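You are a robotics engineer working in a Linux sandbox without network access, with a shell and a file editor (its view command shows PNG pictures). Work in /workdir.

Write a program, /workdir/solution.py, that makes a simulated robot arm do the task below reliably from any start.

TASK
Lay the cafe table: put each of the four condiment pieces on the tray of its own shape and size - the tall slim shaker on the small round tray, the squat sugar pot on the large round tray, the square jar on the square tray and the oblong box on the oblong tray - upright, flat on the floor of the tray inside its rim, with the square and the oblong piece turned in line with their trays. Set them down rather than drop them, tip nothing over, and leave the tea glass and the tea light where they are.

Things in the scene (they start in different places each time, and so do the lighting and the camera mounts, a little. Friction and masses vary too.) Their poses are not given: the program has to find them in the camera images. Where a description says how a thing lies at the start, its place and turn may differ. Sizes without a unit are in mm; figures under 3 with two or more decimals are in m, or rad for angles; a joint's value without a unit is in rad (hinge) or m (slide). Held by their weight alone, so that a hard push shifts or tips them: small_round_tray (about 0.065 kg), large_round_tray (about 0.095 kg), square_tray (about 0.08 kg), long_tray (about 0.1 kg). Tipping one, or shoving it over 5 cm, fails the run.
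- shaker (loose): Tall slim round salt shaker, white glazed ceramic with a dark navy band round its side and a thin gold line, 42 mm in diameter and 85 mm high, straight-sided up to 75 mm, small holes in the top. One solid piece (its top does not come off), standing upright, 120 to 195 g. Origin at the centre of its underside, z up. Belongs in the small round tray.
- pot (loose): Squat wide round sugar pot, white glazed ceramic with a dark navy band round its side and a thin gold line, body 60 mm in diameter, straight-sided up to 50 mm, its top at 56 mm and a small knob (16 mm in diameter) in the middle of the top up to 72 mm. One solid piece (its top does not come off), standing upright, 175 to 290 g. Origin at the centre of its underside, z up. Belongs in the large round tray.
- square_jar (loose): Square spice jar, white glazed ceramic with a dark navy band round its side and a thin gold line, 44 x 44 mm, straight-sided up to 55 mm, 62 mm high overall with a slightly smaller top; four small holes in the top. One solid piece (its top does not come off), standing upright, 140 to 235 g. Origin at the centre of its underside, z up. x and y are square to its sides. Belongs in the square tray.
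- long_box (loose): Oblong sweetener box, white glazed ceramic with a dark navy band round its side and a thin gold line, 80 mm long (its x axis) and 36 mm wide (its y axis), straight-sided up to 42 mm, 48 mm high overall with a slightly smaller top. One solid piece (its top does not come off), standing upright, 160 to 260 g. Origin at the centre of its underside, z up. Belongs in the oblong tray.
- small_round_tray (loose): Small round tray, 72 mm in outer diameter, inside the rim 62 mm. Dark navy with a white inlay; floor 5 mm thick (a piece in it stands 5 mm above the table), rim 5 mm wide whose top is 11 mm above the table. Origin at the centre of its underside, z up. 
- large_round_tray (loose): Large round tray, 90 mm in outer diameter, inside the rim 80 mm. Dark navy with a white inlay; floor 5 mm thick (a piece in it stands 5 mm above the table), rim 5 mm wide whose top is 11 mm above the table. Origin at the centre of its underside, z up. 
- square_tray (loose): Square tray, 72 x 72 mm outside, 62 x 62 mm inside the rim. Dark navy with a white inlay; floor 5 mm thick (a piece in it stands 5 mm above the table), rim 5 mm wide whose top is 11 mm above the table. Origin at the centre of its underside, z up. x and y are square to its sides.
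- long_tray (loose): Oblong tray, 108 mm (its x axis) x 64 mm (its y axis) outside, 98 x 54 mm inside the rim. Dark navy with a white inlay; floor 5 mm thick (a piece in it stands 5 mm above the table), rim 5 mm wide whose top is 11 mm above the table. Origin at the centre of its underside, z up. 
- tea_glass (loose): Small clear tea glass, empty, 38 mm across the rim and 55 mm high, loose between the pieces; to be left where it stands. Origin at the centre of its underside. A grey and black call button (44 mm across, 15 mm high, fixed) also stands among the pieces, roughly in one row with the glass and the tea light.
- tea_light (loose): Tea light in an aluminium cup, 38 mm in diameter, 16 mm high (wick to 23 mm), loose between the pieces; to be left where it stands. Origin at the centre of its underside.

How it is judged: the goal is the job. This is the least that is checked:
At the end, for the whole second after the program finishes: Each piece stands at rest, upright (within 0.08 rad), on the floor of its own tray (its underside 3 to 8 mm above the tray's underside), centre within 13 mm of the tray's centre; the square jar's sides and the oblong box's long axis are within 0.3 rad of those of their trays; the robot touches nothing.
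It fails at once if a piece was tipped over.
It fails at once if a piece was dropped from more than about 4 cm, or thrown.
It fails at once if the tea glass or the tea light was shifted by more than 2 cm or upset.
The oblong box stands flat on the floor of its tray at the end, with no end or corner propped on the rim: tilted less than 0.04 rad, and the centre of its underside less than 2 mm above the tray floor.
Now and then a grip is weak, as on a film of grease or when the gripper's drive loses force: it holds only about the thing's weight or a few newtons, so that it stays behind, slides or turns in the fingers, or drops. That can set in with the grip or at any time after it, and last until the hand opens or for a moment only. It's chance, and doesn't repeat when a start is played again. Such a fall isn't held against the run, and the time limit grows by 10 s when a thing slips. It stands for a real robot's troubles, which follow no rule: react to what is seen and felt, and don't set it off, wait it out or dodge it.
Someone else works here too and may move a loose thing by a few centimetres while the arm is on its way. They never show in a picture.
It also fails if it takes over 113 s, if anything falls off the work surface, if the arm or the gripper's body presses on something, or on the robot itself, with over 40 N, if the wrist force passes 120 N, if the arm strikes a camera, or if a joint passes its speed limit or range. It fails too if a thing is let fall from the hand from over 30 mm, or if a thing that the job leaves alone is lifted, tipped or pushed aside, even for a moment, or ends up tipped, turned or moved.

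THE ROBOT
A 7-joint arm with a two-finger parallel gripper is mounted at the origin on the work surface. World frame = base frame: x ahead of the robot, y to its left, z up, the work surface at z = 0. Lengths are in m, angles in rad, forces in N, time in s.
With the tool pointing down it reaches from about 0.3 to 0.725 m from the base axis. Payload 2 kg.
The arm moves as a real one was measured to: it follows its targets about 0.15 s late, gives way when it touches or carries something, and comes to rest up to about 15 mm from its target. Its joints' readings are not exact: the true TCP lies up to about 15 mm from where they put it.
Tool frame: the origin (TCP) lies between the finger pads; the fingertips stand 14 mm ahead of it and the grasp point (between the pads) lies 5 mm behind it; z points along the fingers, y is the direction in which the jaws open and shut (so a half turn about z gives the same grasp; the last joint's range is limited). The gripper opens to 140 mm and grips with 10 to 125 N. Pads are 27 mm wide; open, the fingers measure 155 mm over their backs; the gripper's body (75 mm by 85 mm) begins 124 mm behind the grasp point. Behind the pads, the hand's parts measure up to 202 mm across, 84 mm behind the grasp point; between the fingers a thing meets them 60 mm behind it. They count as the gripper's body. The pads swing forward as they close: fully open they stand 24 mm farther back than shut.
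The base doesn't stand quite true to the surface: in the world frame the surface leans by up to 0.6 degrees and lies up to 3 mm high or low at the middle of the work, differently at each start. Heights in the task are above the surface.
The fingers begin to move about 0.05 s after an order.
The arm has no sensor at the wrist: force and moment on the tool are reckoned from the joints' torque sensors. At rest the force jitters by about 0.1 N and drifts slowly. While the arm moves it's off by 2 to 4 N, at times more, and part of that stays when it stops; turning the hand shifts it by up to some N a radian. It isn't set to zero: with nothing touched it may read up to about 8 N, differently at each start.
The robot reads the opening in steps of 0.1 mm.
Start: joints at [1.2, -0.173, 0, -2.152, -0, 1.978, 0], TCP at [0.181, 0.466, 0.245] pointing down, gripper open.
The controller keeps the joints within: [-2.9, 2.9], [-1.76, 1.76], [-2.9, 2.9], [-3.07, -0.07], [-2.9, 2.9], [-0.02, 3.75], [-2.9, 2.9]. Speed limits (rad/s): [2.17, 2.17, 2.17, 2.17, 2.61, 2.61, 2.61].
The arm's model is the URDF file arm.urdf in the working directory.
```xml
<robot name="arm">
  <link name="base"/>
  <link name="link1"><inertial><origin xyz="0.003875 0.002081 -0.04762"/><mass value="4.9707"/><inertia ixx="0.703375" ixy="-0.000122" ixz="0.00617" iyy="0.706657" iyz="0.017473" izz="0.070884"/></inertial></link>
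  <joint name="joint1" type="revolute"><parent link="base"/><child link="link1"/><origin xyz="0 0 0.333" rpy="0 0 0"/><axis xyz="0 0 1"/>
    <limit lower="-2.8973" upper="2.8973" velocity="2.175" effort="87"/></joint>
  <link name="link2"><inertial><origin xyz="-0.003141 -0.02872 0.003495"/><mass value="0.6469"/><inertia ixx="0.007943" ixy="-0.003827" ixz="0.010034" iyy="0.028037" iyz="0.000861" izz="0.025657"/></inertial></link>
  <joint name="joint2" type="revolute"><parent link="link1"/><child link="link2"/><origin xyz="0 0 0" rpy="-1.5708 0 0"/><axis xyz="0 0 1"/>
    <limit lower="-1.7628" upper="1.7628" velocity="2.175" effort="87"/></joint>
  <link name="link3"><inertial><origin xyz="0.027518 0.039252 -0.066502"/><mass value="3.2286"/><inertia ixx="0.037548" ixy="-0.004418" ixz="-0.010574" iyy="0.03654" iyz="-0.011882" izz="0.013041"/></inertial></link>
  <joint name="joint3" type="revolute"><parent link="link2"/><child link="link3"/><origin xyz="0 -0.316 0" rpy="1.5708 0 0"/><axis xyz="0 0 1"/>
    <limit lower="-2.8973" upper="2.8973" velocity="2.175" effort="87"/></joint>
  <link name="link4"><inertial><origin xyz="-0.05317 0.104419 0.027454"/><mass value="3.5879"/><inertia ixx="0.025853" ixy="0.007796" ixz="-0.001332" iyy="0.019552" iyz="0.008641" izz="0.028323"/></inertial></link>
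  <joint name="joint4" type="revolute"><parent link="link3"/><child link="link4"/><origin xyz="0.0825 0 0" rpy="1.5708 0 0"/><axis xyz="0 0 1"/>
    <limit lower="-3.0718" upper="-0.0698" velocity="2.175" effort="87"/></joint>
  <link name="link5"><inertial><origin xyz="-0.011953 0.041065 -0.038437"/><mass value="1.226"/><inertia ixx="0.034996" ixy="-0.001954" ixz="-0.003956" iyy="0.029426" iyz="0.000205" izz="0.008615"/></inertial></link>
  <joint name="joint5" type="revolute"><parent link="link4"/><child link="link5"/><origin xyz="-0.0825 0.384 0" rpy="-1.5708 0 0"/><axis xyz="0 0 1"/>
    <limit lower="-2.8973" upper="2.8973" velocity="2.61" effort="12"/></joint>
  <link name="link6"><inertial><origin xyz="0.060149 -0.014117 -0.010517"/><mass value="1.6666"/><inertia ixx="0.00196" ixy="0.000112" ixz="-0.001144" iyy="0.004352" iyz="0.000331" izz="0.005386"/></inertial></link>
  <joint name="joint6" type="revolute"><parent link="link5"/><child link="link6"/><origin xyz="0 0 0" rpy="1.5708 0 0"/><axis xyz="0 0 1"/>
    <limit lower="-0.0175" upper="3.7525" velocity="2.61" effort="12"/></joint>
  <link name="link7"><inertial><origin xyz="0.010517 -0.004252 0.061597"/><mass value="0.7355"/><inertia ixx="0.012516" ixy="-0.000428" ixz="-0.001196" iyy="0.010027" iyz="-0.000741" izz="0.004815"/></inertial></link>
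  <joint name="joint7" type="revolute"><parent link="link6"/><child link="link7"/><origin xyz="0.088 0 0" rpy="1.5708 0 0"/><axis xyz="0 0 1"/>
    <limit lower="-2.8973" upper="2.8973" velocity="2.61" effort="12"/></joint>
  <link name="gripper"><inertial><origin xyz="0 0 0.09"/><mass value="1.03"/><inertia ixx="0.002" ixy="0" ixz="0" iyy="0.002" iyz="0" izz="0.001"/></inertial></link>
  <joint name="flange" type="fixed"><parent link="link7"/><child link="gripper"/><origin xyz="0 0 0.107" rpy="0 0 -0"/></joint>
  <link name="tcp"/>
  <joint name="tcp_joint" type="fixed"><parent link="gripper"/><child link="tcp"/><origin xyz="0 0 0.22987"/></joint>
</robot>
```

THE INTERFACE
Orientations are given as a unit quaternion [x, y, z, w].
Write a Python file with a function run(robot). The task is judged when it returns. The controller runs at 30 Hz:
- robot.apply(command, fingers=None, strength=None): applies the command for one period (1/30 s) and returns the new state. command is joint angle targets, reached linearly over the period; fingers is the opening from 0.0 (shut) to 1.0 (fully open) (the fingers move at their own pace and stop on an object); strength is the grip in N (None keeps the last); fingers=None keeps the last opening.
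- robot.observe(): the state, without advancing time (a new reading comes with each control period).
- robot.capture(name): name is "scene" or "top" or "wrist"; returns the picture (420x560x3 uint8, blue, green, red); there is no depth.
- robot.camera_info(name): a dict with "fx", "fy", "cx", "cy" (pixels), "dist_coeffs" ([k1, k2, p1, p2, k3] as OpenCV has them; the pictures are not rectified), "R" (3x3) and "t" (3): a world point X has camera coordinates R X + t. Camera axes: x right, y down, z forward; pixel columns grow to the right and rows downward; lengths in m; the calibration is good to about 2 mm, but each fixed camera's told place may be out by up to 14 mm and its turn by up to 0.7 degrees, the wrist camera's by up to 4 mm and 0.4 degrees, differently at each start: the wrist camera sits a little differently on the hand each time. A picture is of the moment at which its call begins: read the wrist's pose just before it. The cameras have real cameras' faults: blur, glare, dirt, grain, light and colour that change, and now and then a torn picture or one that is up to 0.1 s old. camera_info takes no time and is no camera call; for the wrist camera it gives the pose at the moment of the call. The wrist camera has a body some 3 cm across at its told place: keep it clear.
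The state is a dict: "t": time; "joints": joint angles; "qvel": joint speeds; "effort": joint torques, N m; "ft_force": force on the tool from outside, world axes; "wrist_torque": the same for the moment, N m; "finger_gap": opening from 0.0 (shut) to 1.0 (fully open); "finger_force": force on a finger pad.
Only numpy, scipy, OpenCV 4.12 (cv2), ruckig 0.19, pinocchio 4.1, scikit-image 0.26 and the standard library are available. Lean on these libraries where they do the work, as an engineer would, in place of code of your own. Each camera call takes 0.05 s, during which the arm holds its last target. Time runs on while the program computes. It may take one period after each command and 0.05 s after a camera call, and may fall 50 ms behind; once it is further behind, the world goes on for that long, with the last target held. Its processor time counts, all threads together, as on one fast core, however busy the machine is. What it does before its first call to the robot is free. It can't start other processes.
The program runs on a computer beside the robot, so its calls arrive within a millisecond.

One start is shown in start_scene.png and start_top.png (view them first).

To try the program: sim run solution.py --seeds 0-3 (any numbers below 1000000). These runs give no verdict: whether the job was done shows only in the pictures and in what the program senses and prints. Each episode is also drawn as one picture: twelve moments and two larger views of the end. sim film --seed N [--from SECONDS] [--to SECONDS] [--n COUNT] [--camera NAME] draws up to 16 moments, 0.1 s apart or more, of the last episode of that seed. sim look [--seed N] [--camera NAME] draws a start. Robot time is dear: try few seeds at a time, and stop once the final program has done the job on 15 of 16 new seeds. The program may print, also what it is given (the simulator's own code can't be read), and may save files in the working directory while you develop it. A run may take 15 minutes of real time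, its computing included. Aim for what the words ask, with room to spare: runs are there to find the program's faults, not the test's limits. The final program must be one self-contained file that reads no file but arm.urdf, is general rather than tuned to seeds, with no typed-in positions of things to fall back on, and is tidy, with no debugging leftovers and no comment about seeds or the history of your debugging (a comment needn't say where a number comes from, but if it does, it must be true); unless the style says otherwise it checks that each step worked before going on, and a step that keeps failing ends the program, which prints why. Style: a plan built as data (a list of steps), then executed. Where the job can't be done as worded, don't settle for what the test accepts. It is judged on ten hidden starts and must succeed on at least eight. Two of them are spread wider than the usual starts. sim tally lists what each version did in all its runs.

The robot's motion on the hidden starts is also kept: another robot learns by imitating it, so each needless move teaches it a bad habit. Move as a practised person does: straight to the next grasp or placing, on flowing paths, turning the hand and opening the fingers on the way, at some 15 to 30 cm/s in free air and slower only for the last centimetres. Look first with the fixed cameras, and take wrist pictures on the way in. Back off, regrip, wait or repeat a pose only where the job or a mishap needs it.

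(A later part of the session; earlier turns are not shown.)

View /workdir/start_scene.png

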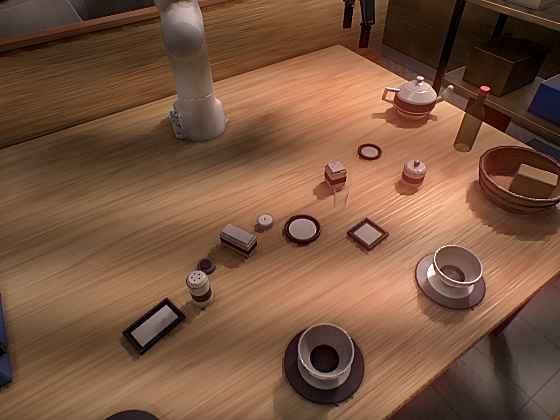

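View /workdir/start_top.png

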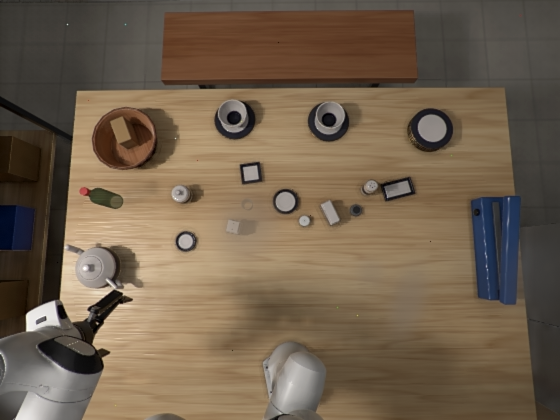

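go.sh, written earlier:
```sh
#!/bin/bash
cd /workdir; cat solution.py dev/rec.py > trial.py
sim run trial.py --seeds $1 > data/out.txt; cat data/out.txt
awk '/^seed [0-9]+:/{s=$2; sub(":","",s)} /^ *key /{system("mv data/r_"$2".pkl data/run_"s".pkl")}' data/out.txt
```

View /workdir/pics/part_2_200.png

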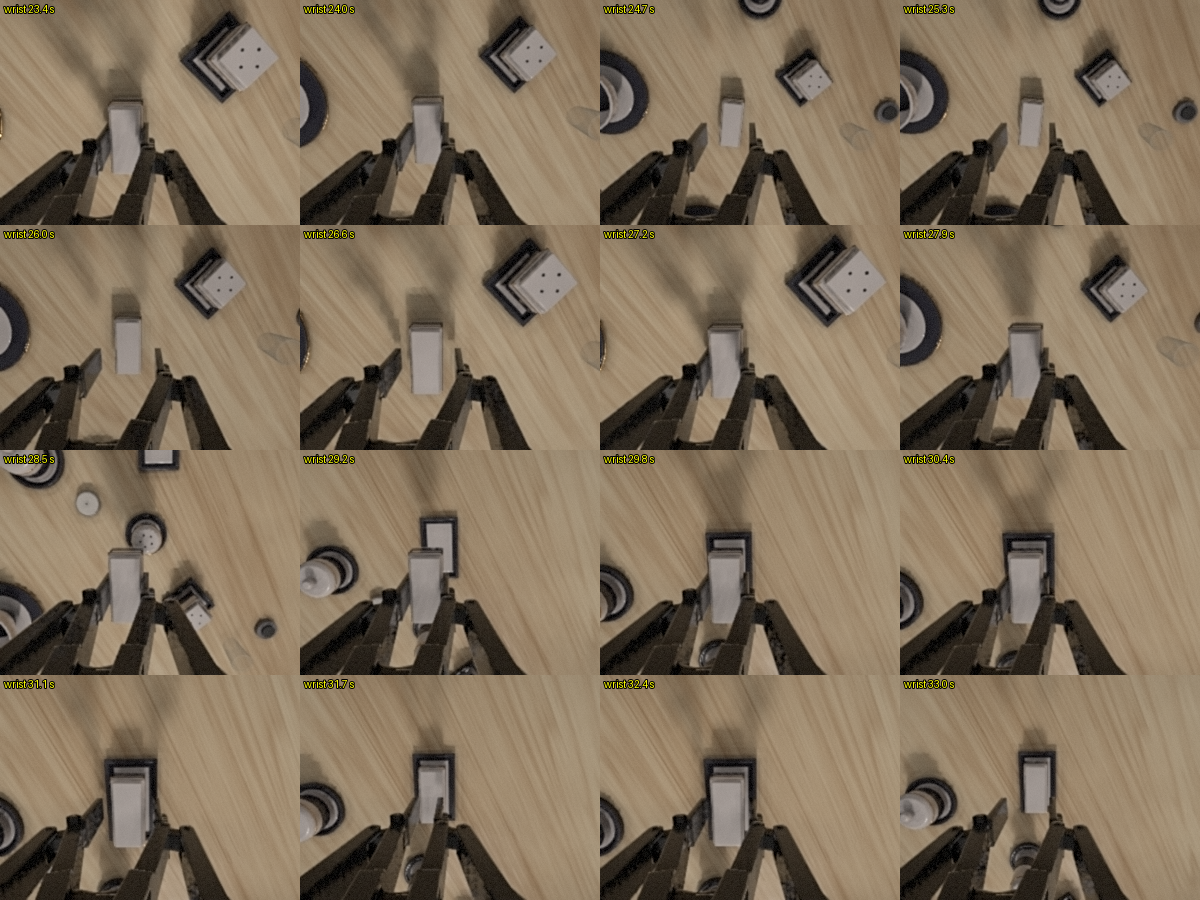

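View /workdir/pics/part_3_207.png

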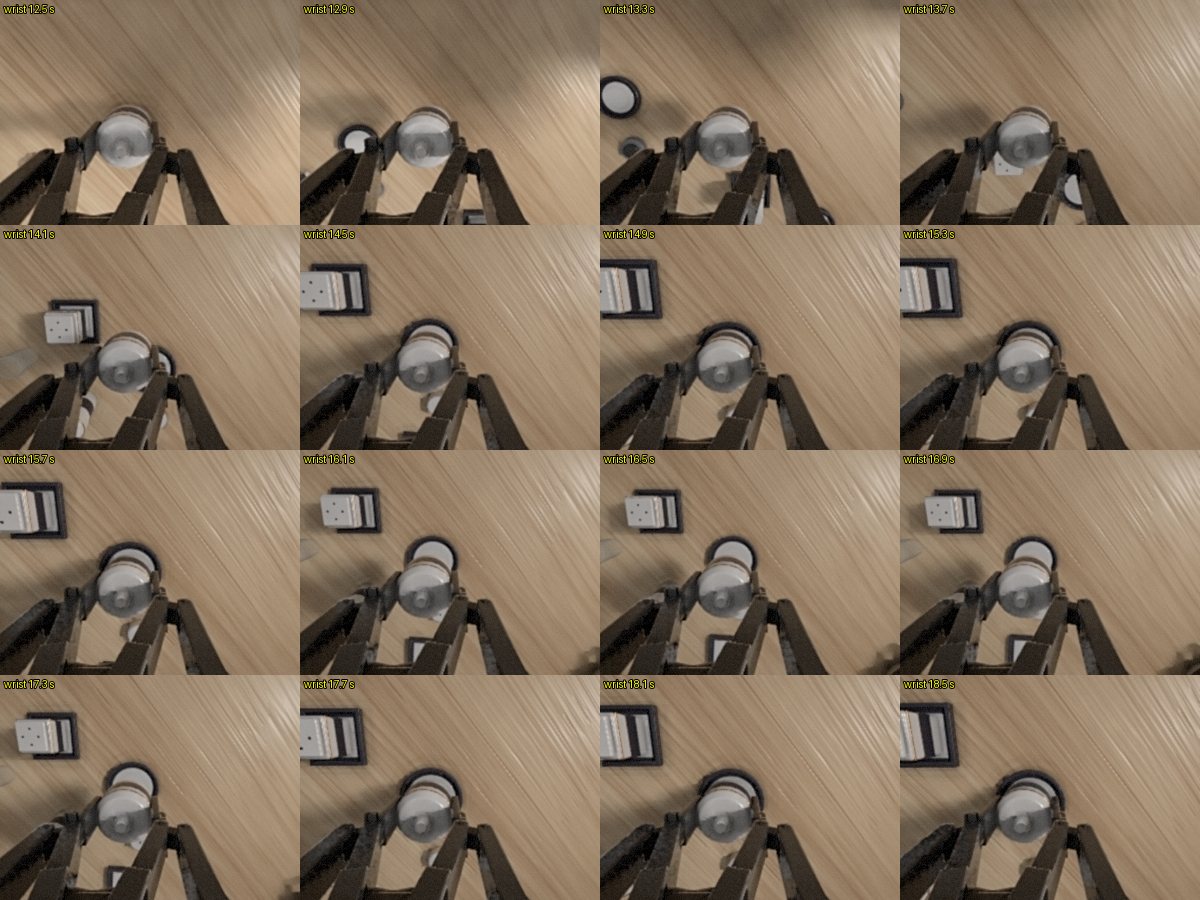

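```bash
cd /workdir && cat > /tmp/e.py <<'E'
import sys,re; sys.path.insert(0,'/workdir/dev')
from ed import Ed
e=Ed()
e.rep("""            plan.extendleft(reversed(mishap.remedy or [step]))
""","""            remedy = mishap.remedy or [step]
            plan = deque(remedy + [later for later in plan if later not in remedy])
""")
e.save()
E
python3 /tmp/e.py
cat >> dev/rec.py <<'E'
import sys as _sys
_loc=locate
def locate(shape,guesses,view,spread,reach,step=2*MM):
    fit=_loc(shape,guesses,view,spread,reach,step)
    f=_sys._getframe(1); k={'sight':'sight','watch_load':'held','check':'check','find':'find','inspect':'inspect'}.get(f.f_code.co_name)
    if k:
        name=next(n for n,s in SHAPES.items() if s is shape)
        dbg(k,name,fit.score,fit,view,f.f_locals.get('known',guesses[0]))
    return fit
E
dev/go.sh 207; python3 dev/an.py 207 sight,find 0 20 | grep -v "long\|square"
```

```text
seed 207: ran (32.59 s, 1.31 s of it while the program computed)
  peaks (forces smoothed over 0.04 s; joint_speed as a share of its limit): {'wrist_N': 9.85, 'joint_speed': 0.54}; upsets: ['shaker was moved 16 mm at 2.6 s']
  printed:
    25.0 s, place: the long_box is slipping
    The table is laid after 30.8 s
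    key 59551
seed 207 drawn, picture: /workdir/pics/film_69_207.png
1 run
 2.97 sight shaker            s0.11 f0.11 v0.03 [562.5 156.6  -0.1] d [ 12.9 -13.2  -0.1] [-0.  0.  0.]
 2.97 sight large_round_tray  s0.92 f0.92 v1.00 [446.2 189.3   3.5] d [13.6 -8.   3.5] [0. 0. 0.]
 3.25 sight shaker            s0.37 f0.37 v0.82 [563.4 154.7   2.2] d [ 0.5 -7.   0.2] [-0.  0.  0.]
 3.25 sight shaker            s0.86 f0.86 v0.77 [579.4 165.7   4.4] d [16.6  4.   2.4] [-0.  0. -0.]
 3.25 sight large_round_tray  s0.88 f0.88 v0.50 [444.9 189.1   2.1] d [-1.8 -0.5  0.2] [-0.  0. -0.]
 3.53 sight shaker            s0.53 f0.53 v0.27 [577.8 165.8   2.4] d [17.2  4.1 -0.3] [ 0.  0. -0.]
 3.82 sight large_round_tray  s0.96 f0.96 v0.80 [441.5 193.3  -1.7] d [-3.3  4.7 -4.9] [-0. -0.  0.]
 4.10 sight large_round_tray  s0.94 f0.94 v0.68 [441.1 190.1   2.5] d [-1.   0.5  0.1] [-0.  0.  0.]
 5.80 sight large_round_tray  s0.94 f0.94 v0.83 [441.1 189.7   0.6] d [-0.6 -0.3 -2.3] [0. 0. 0.]
 6.08 sight large_round_tray  s0.92 f0.92 v1.00 [442.9 190.5  -1.4] d [ 1.4  2.4 -3.6] [-0. -0.  0.]
 6.37 sight large_round_tray  s0.97 f0.97 v0.57 [443.5 192.   -1.6] d [ 0.3  3.8 -3.2] [-0.  0.  0.]
 6.65 sight large_round_tray  s0.97 f0.97 v0.51 [443.1 192.6   0.5] d [-0.2  2.7 -1. ] [-0.  0.  0.]
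 6.93 sight large_round_tray  s0.97 f0.97 v0.51 [443.1 194.3  -0.4] d [ 0.2  2.5 -2.2] [-0.  0.  0.]
 8.40 sight large_round_tray  s0.97 f0.97 v0.40 [443.3 189.9   1.7] d [ 0.5 -2.6 -0.2] [-0.  0.  0.]
 8.68 sight large_round_tray  s0.85 f0.85 v0.25 [442.7 190.2   2. ] d [-0.6  0.3  0.1] [0. 0. 0.]
 8.97 sight pot               s0.86 f0.86 v1.00 [ 397.3 -208.2    6.5] d [ 1.6 -3.3  4.6] [-0.  0. -0.]
 8.97 sight small_round_tray  s0.96 f0.96 v1.00 [ 541.8 -226.8    6.2] d [-1.2 -3.2  4.3] [-0.  0.  0.]
 9.25 sight pot               s0.90 f0.90 v1.00 [ 395.9 -208.1    7.6] d [-1.7  0.8  4.1] [ 0. -0. -0.]
 9.25 sight small_round_tray  s0.92 f0.92 v0.65 [ 543.  -225.8    1.6] d [-0.2  1.7 -1.8] [0. 0. 0.]
 9.53 sight pot               s0.92 f0.92 v1.00 [ 396.2 -206.1    5.4] d [-0.3  1.9  2.1] [ 0.  0. -0.]
 9.53 sight small_round_tray  s0.45 f0.45 v0.19 [ 529.1 -225.6    1.3] d [-13.    0.1  -2. ] [-0.  0. -0.]
 9.82 sight pot               s0.90 f0.90 v1.00 [ 397.8 -205.1    4.7] d [1.2 0.8 0.6] [-0.  0. -0.]
 9.82 sight small_round_tray  s0.35 f0.35 v0.06 [ 529.4 -227.1    5. ] d [-12.3  -3.2   1. ] [-0.  0. -0.]
11.47 sight small_round_tray  s0.51 f0.51 v0.15 [ 545.2 -228.1    5. ] d [ 2.2 -5.   0.7] [-0. -0.  0.]
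11.75 sight small_round_tray  s0.93 f0.93 v0.81 [ 542.8 -225.     2.7] d [-0.1 -1.9 -1.5] [-0.  0. -0.]
12.32 sight large_round_tray  s0.00 f0.00 v0.00 [442.8 188.9   3.7] d [0. 0. 0.] [ 0. -0.  0.]
12.60 sight large_round_tray  s0.10 f0.10 v0.01 [438.8 183.    3.7] d [-4. -6.  0.] [-0.  0. -0.]
12.88 sight large_round_tray  s0.53 f0.53 v0.13 [445.3 189.3   3.5] d [ 2.6  0.3 -0.2] [-0. -0.  0.]
12.88 sight shaker            s0.06 f0.06 v0.36 [546.8 175.9   3.7] d [-12.5  11.6   0. ] [-0.  0.  0.]
12.88 sight shaker            s0.34 f0.34 v0.18 [518.6 125.3   3.7] d [-40.7 -39.    0. ] [-0.  0. -0.]
13.18 sight large_round_tray  s0.89 f0.89 v0.38 [445.6 189.5   6. ] d [2.9 0.6 2.3] [-0. -0. -0.]
13.18 sight shaker            s0.10 f0.10 v0.02 [550.5 160.9   3.7] d [-8.8 -3.3 -0. ] [-0.  0. -0.]
13.46 sight large_round_tray  s0.93 f0.93 v0.30 [445.9 190.7   4.2] d [-0.1  0.9 -0.3] [-0. -0.  0.]
13.46 sight shaker            s0.01 f0.01 v0.00 [550.5 161.3   4.5] d [-11.6  -3.6   0. ] [-0.  0. -0.]
15.09 sight shaker            s0.09 f0.09 v0.16 [572.9 154.    4.4] d [ 10.8 -11.8  -0. ] [-0.  0. -0.]
15.38 sight shaker            s0.38 f0.38 v0.24 [565.7 162.    4.4] d [ 3.6 -3.8  0. ] [-0.  0. -0.]
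15.66 sight shaker            s0.52 f0.52 v0.86 [570.9 159.4   3.5] d [10.5 -1.3 -0.9] [ 0.  0. -0.]
15.66 sight shaker            s0.82 f0.82 v0.74 [581.1 163.1   3. ] d [20.7  2.3 -1.4] [-0.  0. -0.]
15.94 sight shaker            s0.84 f0.84 v1.00 [581.4 163.7   2. ] d [21.   2.9 -2.4] [-0.  0. -0.]
16.23 sight shaker            s0.79 f0.79 v1.00 [581.6 163.6   0.7] d [ 0.7  0.3 -2.9] [-0.  0.  0.]
16.51 sight shaker            s0.91 f0.91 v1.00 [581.1 163.6   0.8] d [ 0.1  0.3 -1.7] [-0.  0.  0.]
16.79 sight shaker            s0.93 f0.93 v1.00 [582.  164.8   0.7] d [ 1.3  1.5 -1.2] [-0.  0.  0.]
19.54 sight small_round_tray  s0.95 f0.95 v1.00 [ 541.1 -229.1    8.3] d [-4.4 -2.6  6.8] [-0.  0.  0.]
19.82 sight small_round_tray  s0.95 f0.95 v0.82 [ 541.4 -227.6    4.2] d [-0.6  2.5  0.7] [0. 0. 0.]
```

```bash
cd /workdir && python3 dev/an.py 207 held,check 23 32; python3 dev/an.py 207 traj 24.2 27.6 | cut -c1-170
```

```text
24.01 held  long_box          s0.70 f0.70 v1.00 [-1.3  1.  32.9] d [-0.3  0.7 -0.8] [ 0.  -1.1 -0.7] tilt 1.3
24.43 held  long_box          s0.72 f0.72 v1.00 [-1.7  1.1 32.8] d [-0.4  0.  -0.1] [ 0.  -0.5 -0.1] tilt 1.8
24.71 held  long_box          s0.72 f0.72 v1.00 [-0.8  1.1 33.6] d [0.5 0.  0.7] [0.  0.4 0.2] tilt 0.9
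24.99 held  long_box          s0.72 f0.72 v1.00 [-1.7  1.  37. ] d [-0.4 -0.1  4.1] [ 0.  -0.2  0.1] tilt 1.5
25.27 held  long_box          s0.72 f0.72 v1.00 [-1.5  1.  37.4] d [ 0.3 -0.   0.4] [ 0.   0.1 -0. ] tilt 1.4
25.56 held  long_box          s0.68 f0.68 v1.00 [-2.6  1.1 36.4] d [-0.9  0.  -0.6] [ 0.  -0.9 -0.3] tilt 2.4
26.98 held  long_box          s0.70 f0.70 v1.00 [-2.   1.  35.2] d [0.9 1.  0.1] [ 0.  -0.6 -0.3] tilt 0.8
27.36 held  long_box          s0.71 f0.71 v1.00 [-2.4  1.  35. ] d [-0.4 -0.  -0.2] [ 0.  -0.4 -0. ] tilt 1.2
27.64 held  long_box          s0.71 f0.71 v1.00 [-1.5  1.  35.9] d [ 0.4 -0.   0.7] [0.  0.4 0.1] tilt 0.4
27.93 held  long_box          s0.67 f0.67 v1.00 [-1.3  1.2 36. ] d [0.7 0.2 0.8] [0.  0.6 0.4] tilt 0.2
28.21 held  long_box          s0.69 f0.69 v1.00 [-1.4  1.1 36.2] d [0.6 0.1 1. ] [0.  0.5 0.3] tilt 0.3
28.49 held  long_box          s0.70 f0.70 v1.00 [-1.1  1.1 36.6] d [0.8 0.1 1.4] [0.  0.7 0.3] tilt 0.1
28.77 held  long_box          s0.70 f0.70 v1.00 [-1.   1.3 36.9] d [1.  0.2 1.7] [0.  0.8 0.4] tilt -0.1
29.06 held  long_box          s0.69 f0.69 v1.00 [-2.5  1.  35.6] d [-0.6 -0.   0.4] [ 0.  -0.7  0.9] tilt 1.5
29.34 held  long_box          s0.65 f0.65 v1.00 [-2.1  1.3 36.3] d [-0.1  0.3  1.1] [ 0.  -0.3 -0.1] tilt 1.0
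30.46 check long_box          s0.66 f0.66 v1.00 [601.4 336.7   7.4] d [ 2.5  0.5 -1.1] [-0.   0.  -0.4]
24.26 [ 682.  -216.5   51.8] err [  0.8   0.7 -12.4] rot [ 0.1 -0.2  0.1] yaw 1.26 F [-0.5 -1.1 -3.2] gap 34.2 ff 44.9
24.32 [ 682.  -216.5   60.8] err [  2.2   0.3 -17.9] rot [ 0.1 -0.3  0.1] yaw 1.26 F [-0.5 -1.2 -3.8] gap 34.2 ff 44.9
24.39 [ 682.  -216.5   70.2] err [  3.5  -0.2 -20.1] rot [ 0.  -0.4  0. ] yaw 1.26 F [-0.  -1.3 -4.1] gap 34.2 ff 44.9
24.51 [ 682.  -216.3   86.6] err [  5.6  -1.  -18.4] rot [ 0.  -0.5  0.1] yaw 1.26 F [ 0.  -0.9 -4.1] gap 34.2 ff 44.9
24.57 [ 681.8 -214.9   96.3] err [  6.2  -2.6 -17. ] rot [-0.  -0.5  0.5] yaw 1.25 F [ 0.1 -0.9 -3.4] gap 34.2 ff 44.9
24.64 [ 681.1 -210.9  104.8] err [  6.3  -5.9 -15.5] rot [ 0.  -0.4  1.5] yaw 1.23 F [-0.5 -0.7 -2.2] gap 34.2 ff 44.9
24.71 [ 679.4 -200.2  112.6] err [  7.1 -13.9 -14.1] rot [ 0.  -0.4  3.2] yaw 1.18 F [-0.2 -1.7 -1. ] gap 34.2 ff 44.9
24.82 [ 676.8 -183.7  115.3] err [  8.4 -18.   -5.4] rot [ 0.  -0.3  2.8] yaw 1.14 F [ 0.3 -2.  -1.5] gap 35.3 ff 18.7
24.89 [ 674.3 -168.1  115.5] err [  8.4 -21.9  -3.3] rot [ 0.1 -0.1  3.1] yaw 1.10 F [ 1.  -2.6 -0.2] gap 35.4 ff 13.5
24.96 [ 671.6 -150.8  115.5] err [  7.4 -23.8  -3.8] rot [0.2 0.3 3.1] yaw 1.07 F [ 0.6 -2.2 -1.2] gap 33.6 ff 52.5
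25.07 [ 666.8 -119.8  115.4] err [  7.3 -22.2  -5.6] rot [0.2 0.4 3.1] yaw 1.01 F [ 0.5 -1.4 -2.3] gap 33.6 ff 52.5
25.14 [ 665.  -103.4  114.1] err [  6.3 -19.6  -4.6] rot [0.2 0.4 2.9] yaw 0.99 F [-0.3 -3.  -0.8] gap 33.6 ff 52.5
25.21 [663.6 -89.5 110.3] err [  5.2 -16.7  -1.1] rot [0.2 0.4 1.9] yaw 0.97 F [ 0.  -0.4 -1.8] gap 33.6 ff 52.5
25.27 [661.6 -75.5 100.5] err [  5.1 -16.1   6.7] rot [0.2 0.4 0.9] yaw 0.97 F [ 1.5  0.7 -0.1] gap 33.6 ff 52.5
25.39 [659.7 -67.4  87.3] err [ 3.4 -5.6  8.8] rot [0.2 0.4 0.3] yaw 0.97 F [ 1.1 -0.1 -2.1] gap 33.6 ff 52.5
25.46 [658.3 -65.   77.6] err [ 1.8 -1.8  9.9] rot [0.2 0.5 0.2] yaw 0.97 F [ 0.3  0.8 -0.3] gap 33.6 ff 52.5
25.52 [657.8 -64.5  69.2] err [-0.4  0.1  9.1] rot [0.2 0.4 0.2] yaw 0.97 F [-0.5  0.7 -1.3] gap 33.6 ff 52.5
25.64 [657.8 -64.5  59.6] err [-2.7 -0.4  4.4] rot [0.1 0.4 0.1] yaw 0.97 F [-0.3 -1.2 -2.9] gap 33.6 ff 52.5
25.71 [657.8 -64.5  56.2] err [-2.5 -0.7  2.2] rot [0.1 0.4 0. ] yaw 0.97 F [-1.3 -2.  -2.4] gap 33.6 ff 52.5
25.77 [657.8 -64.5  53.8] err [-2.  -0.8  1.3] rot [0.1 0.3 0. ] yaw 0.97 F [-0.9 -1.7 -3. ] gap 33.6 ff 52.5
25.84 [657.8 -64.5  51.8] err [-1.4 -0.8  1.6] rot [0.1 0.2 0. ] yaw 0.97 F [-1.2 -2.4 -2.4] gap 33.6 ff 52.5
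25.91 [657.8 -64.5  50. ] err [-1.1 -0.8  2.5] rot [0.1 0.2 0. ] yaw 0.97 F [-0.7 -2.8 -2.1] gap 33.6 ff 52.5
25.98 [657.8 -64.5  48.1] err [-0.9 -0.8  3.5] rot [0.1 0.1 0. ] yaw 0.97 F [-0.4 -2.3 -1.9] gap 33.6 ff 52.5
26.04 [657.8 -64.5  46.2] err [-0.8 -0.6  4.1] rot [ 0.1  0.1 -0. ] yaw 0.97 F [ 0.1 -2.  -1.8] gap 33.6 ff 52.5
26.11 [657.8 -64.5  44.4] err [-0.8 -0.4  4.3] rot [ 0.1  0.1 -0. ] yaw 0.97 F [ 0.1 -0.3 -2.5] gap 33.6 ff 52.5
26.18 [657.8 -64.5  42.5] err [-0.8 -0.2  4.1] rot [ 0.1  0.1 -0. ] yaw 0.97 F [-0.6 -0.2 -2. ] gap 33.6 ff 52.5
26.24 [657.8 -64.5  40.6] err [-0.8 -0.1  3.8] rot [ 0.1  0.1 -0. ] yaw 0.97 F [-0.1 -1.  -2.3] gap 33.6 ff 52.5
26.31 [657.8 -64.5  38.8] err [-0.7  0.   3.5] rot [ 0.1  0.1 -0. ] yaw 0.97 F [-2.2 -1.   1. ] gap 33.6 ff 53.1
26.38 [657.8 -64.5  36.9] err [-0.2  0.   5.2] rot [ 0.1  0.  -0. ] yaw 0.97 F [-1.4 -0.6  1.5] gap 33.6 ff 52.9
26.44 [657.8 -64.5  35.8] err [0.1 0.1 5.8] rot [ 0.1 -0.  -0. ] yaw 0.97 F [-0.9 -1.1 -0.3] gap 37.8 ff 0.0
26.51 [657.8 -64.5  36.5] err [0.2 0.1 3.7] rot [ 0.1 -0.1 -0. ] yaw 0.97 F [-0.3 -1.  -0. ] gap 43.1 ff 0.0
26.57 [657.8 -64.5  38.6] err [0.1 0.1 0.8] rot [ 0.1 -0.1 -0. ] yaw 0.97 F [ 0.6 -0.5  0. ] gap 48.5 ff 0.0
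26.64 [657.8 -64.5  40.8] err [ 0.3  0.1 -1.3] rot [ 0.1 -0.1 -0. ] yaw 0.97 F [ 1.2 -0.5  0.6] gap 50.4 ff 0.0
26.71 [657.8 -64.5  41.7] err [ 0.4  0.2 -2.1] rot [ 0.1 -0.1 -0. ] yaw 0.97 F [ 0.6 -0.3  0.6] gap 44.5 ff 0.0
26.77 [657.8 -64.5  40.7] err [ 0.4  0.2 -1.1] rot [ 0.1 -0.1 -0. ] yaw 0.97 F [ 0.7 -0.3  0.9] gap 38.5 ff 0.0
26.84 [657.8 -64.5  38.7] err [0.7 0.3 1.1] rot [ 0.1 -0.1 -0. ] yaw 0.97 F [-0.8 -0.5  1.5] gap 34.0 ff 44.4
26.91 [657.8 -64.5  37.2] err [0.7 0.3 2.6] rot [ 0.1 -0.1 -0. ] yaw 0.97 F [-0.3 -0.5  4.7] gap 34.0 ff 45.2
26.98 [657.8 -64.5  37.2] err [0.7 0.3 2.6] rot [ 0.1 -0.1 -0. ] yaw 0.97 F [-0.2 -0.7  2.7] gap 34.0 ff 44.9
27.09 [657.8 -64.5  41. ] err [ 0.7  0.3 -1.1] rot [ 0.1 -0.1 -0. ] yaw 0.97 F [-0.3 -0.7  2.8] gap 34.0 ff 44.9
27.16 [657.8 -64.5  47.1] err [ 0.9  0.3 -7. ] rot [ 0.1 -0.2 -0. ] yaw 0.97 F [ 0.1 -0.7 -1.2] gap 34.0 ff 44.6
27.23 [657.8 -64.5  55.4] err [  1.5   0.3 -13.9] rot [ 0.  -0.3 -0. ] yaw 0.97 F [-0.2 -0.4 -2.2] gap 34.0 ff 44.6
27.29 [657.8 -64.5  64.7] err [  2.3   0.2 -18.5] rot [ 0.  -0.3 -0. ] yaw 0.97 F [-0.5 -0.3 -3. ] gap 34.0 ff 44.6
27.36 [657.8 -64.5  77.5] err [  3.4   0.1 -23.3] rot [ 0.  -0.3 -0. ] yaw 0.97 F [-0.7 -0.4 -5. ] gap 34.0 ff 44.6
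27.48 [657.7 -63.8  90.7] err [  5.5  -0.8 -17.9] rot [ 0.  -0.4  0.2] yaw 0.97 F [-0.2 -1.7 -1.8] gap 34.0 ff 44.6
27.54 [657.3 -61.2 100.4] err [  6.1  -3.2 -16.9] rot [ 0.  -0.4  1. ] yaw 0.95 F [ 0.  -1.5 -1.7] gap 34.0 ff 44.6
```

```bash
cd /workdir && cat > /tmp/e.py <<'E'
import sys,re; sys.path.insert(0,'/workdir/dev')
from ed import Ed
e=Ed()
e.rep("""            arm.lift.aim(max(safe, gate + min(arc, slope * norm(way))))
""","""            lookout = 0.0 if confirmed else CARRY_ARC * (1 + misses)    # lower down, the load hides the focus
            arm.lift.aim(max(safe, gate + lookout, gate + min(arc, slope * norm(way))))
""")
e.save()
E
python3 /tmp/e.py; sed -n '/def travel/,/def rise/p' solution.py; sim run solution.py --seeds 300-303
```

```text
    def travel(self, focus, aim, radius, arc, opening=None):
        """Rises, crosses over and sinks towards the focus in one sweep, looking on the way.
        aim() gives the tool's goal, and how far below the TCP the hand or its load ends.
        Returns as soon as the hand is lined up, without stopping it."""
        arm, table, start = self.arm, self.table, self.arm.time
        crossing = confirmed = False
        misses, slope = 0, 0.45
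        while True:
            goal, below = aim()
            here, way = arm.pose.translation, goal[:2] - arm.reference[:2]
            gate = SHAPES[focus].body(self.poses[focus])[:, 2].max() + below + 12 * MM
            if not crossing and arm.reference[2] > table.clear_height(here, goal, radius, climb=0.5) + below:
                crossing = True
                arm.level.speed = SPEED * max(np.abs(way).max() / max(norm(way), MM), 0.7)
                arm.turn.speed = np.clip(abs(goal[3] - arm.reference[3]) / (0.8 * norm(way) / SPEED + 0.1), 0.5, 1.25)
                if arm.reference[2] > gate + arc:
                    arc = arm.reference[2] - gate
                    slope = min(slope, arc / max(norm(way), MM))
            safe = table.clear_height(here, goal, radius, focus) + below + HEADROOM
            lookout = 0.0 if confirmed else CARRY_ARC * (1 + misses)    # lower down, the load hides the focus
            arm.lift.aim(max(safe, gate + lookout, gate + min(arc, slope * norm(way))))
            if crossing:
                arm.aim(goal)
                if opening:
                    arm.fingers(opening(), 0.1)
            off = norm(goal[:2] - here[:2])
            funnel = np.clip(4 * MM + 0.4 * (arm.reference[2] - gate), 4 * MM, 12 * MM)
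            lined_up = norm(way) < funnel and np.abs(goal[3:] - arm.reference[3:]).max() < 12 * funnel
            if crossing and confirmed and lined_up:
                return
            measured = self.carry_on(focus, self.load is not None or norm(way) < 0.25)
            if measured is not None:
                confirmed = off < 0.07 and (measured or confirmed and focus not in table.sightings)
                misses = misses + 1 if off < 0.01 and not measured else 0
            if misses > 3 or arm.time - start > 9:
                raise Mishap(f"the {focus} is not where it was last seen", [Step("find", focus), self.step])

    def rise(self, height):
seed 300: ran (28.07 s, 1.2 s of it while the program computed)
  peaks (forces smoothed over 0.04 s; joint_speed as a share of its limit): {'wrist_N': 9.59, 'joint_speed': 0.71}; upsets: ['shaker was moved 15 mm at 2.3 s']
  printed:
    The table is laid after 26.5 s
seed 301: ran (27.97 s, 0.5 s of it while the program computed)
  peaks (forces smoothed over 0.04 s; joint_speed as a share of its limit): {'wrist_N': 9.47, 'joint_speed': 0.61}; upsets: ['shaker was moved 23 mm at 1.9 s']
  printed:
    The table is laid after 26.5 s
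seed 302: ran (28.52 s, 0.62 s of it while the program computed)
  peaks (forces smoothed over 0.04 s; joint_speed as a share of its limit): {'wrist_N': 7.69, 'joint_speed': 0.73}; upsets: ['shaker was moved 35 mm at 2.0 s']
  printed:
    The table is laid after 27.0 s
seed 303: ran (28.29 s, 0.54 s of it while the program computed)
  peaks (forces smoothed over 0.04 s; joint_speed as a share of its limit): {'wrist_N': 9.46, 'joint_speed': 0.66}
  printed:
    The table is laid after 26.8 s
seed 300 drawn, picture: /workdir/pics/film_73_300.png
seed 301 drawn, picture: /workdir/pics/film_73_301.png
seed 302 drawn, picture: /workdir/pics/film_73_302.png
seed 303 drawn, picture: /workdir/pics/film_73_303.png
4 run
```

View /workdir/pics/film_73_300.png

View /workdir/pics/film_73_301.png

View /workdir/pics/film_73_302.png

View /workdir/pics/film_73_303.png

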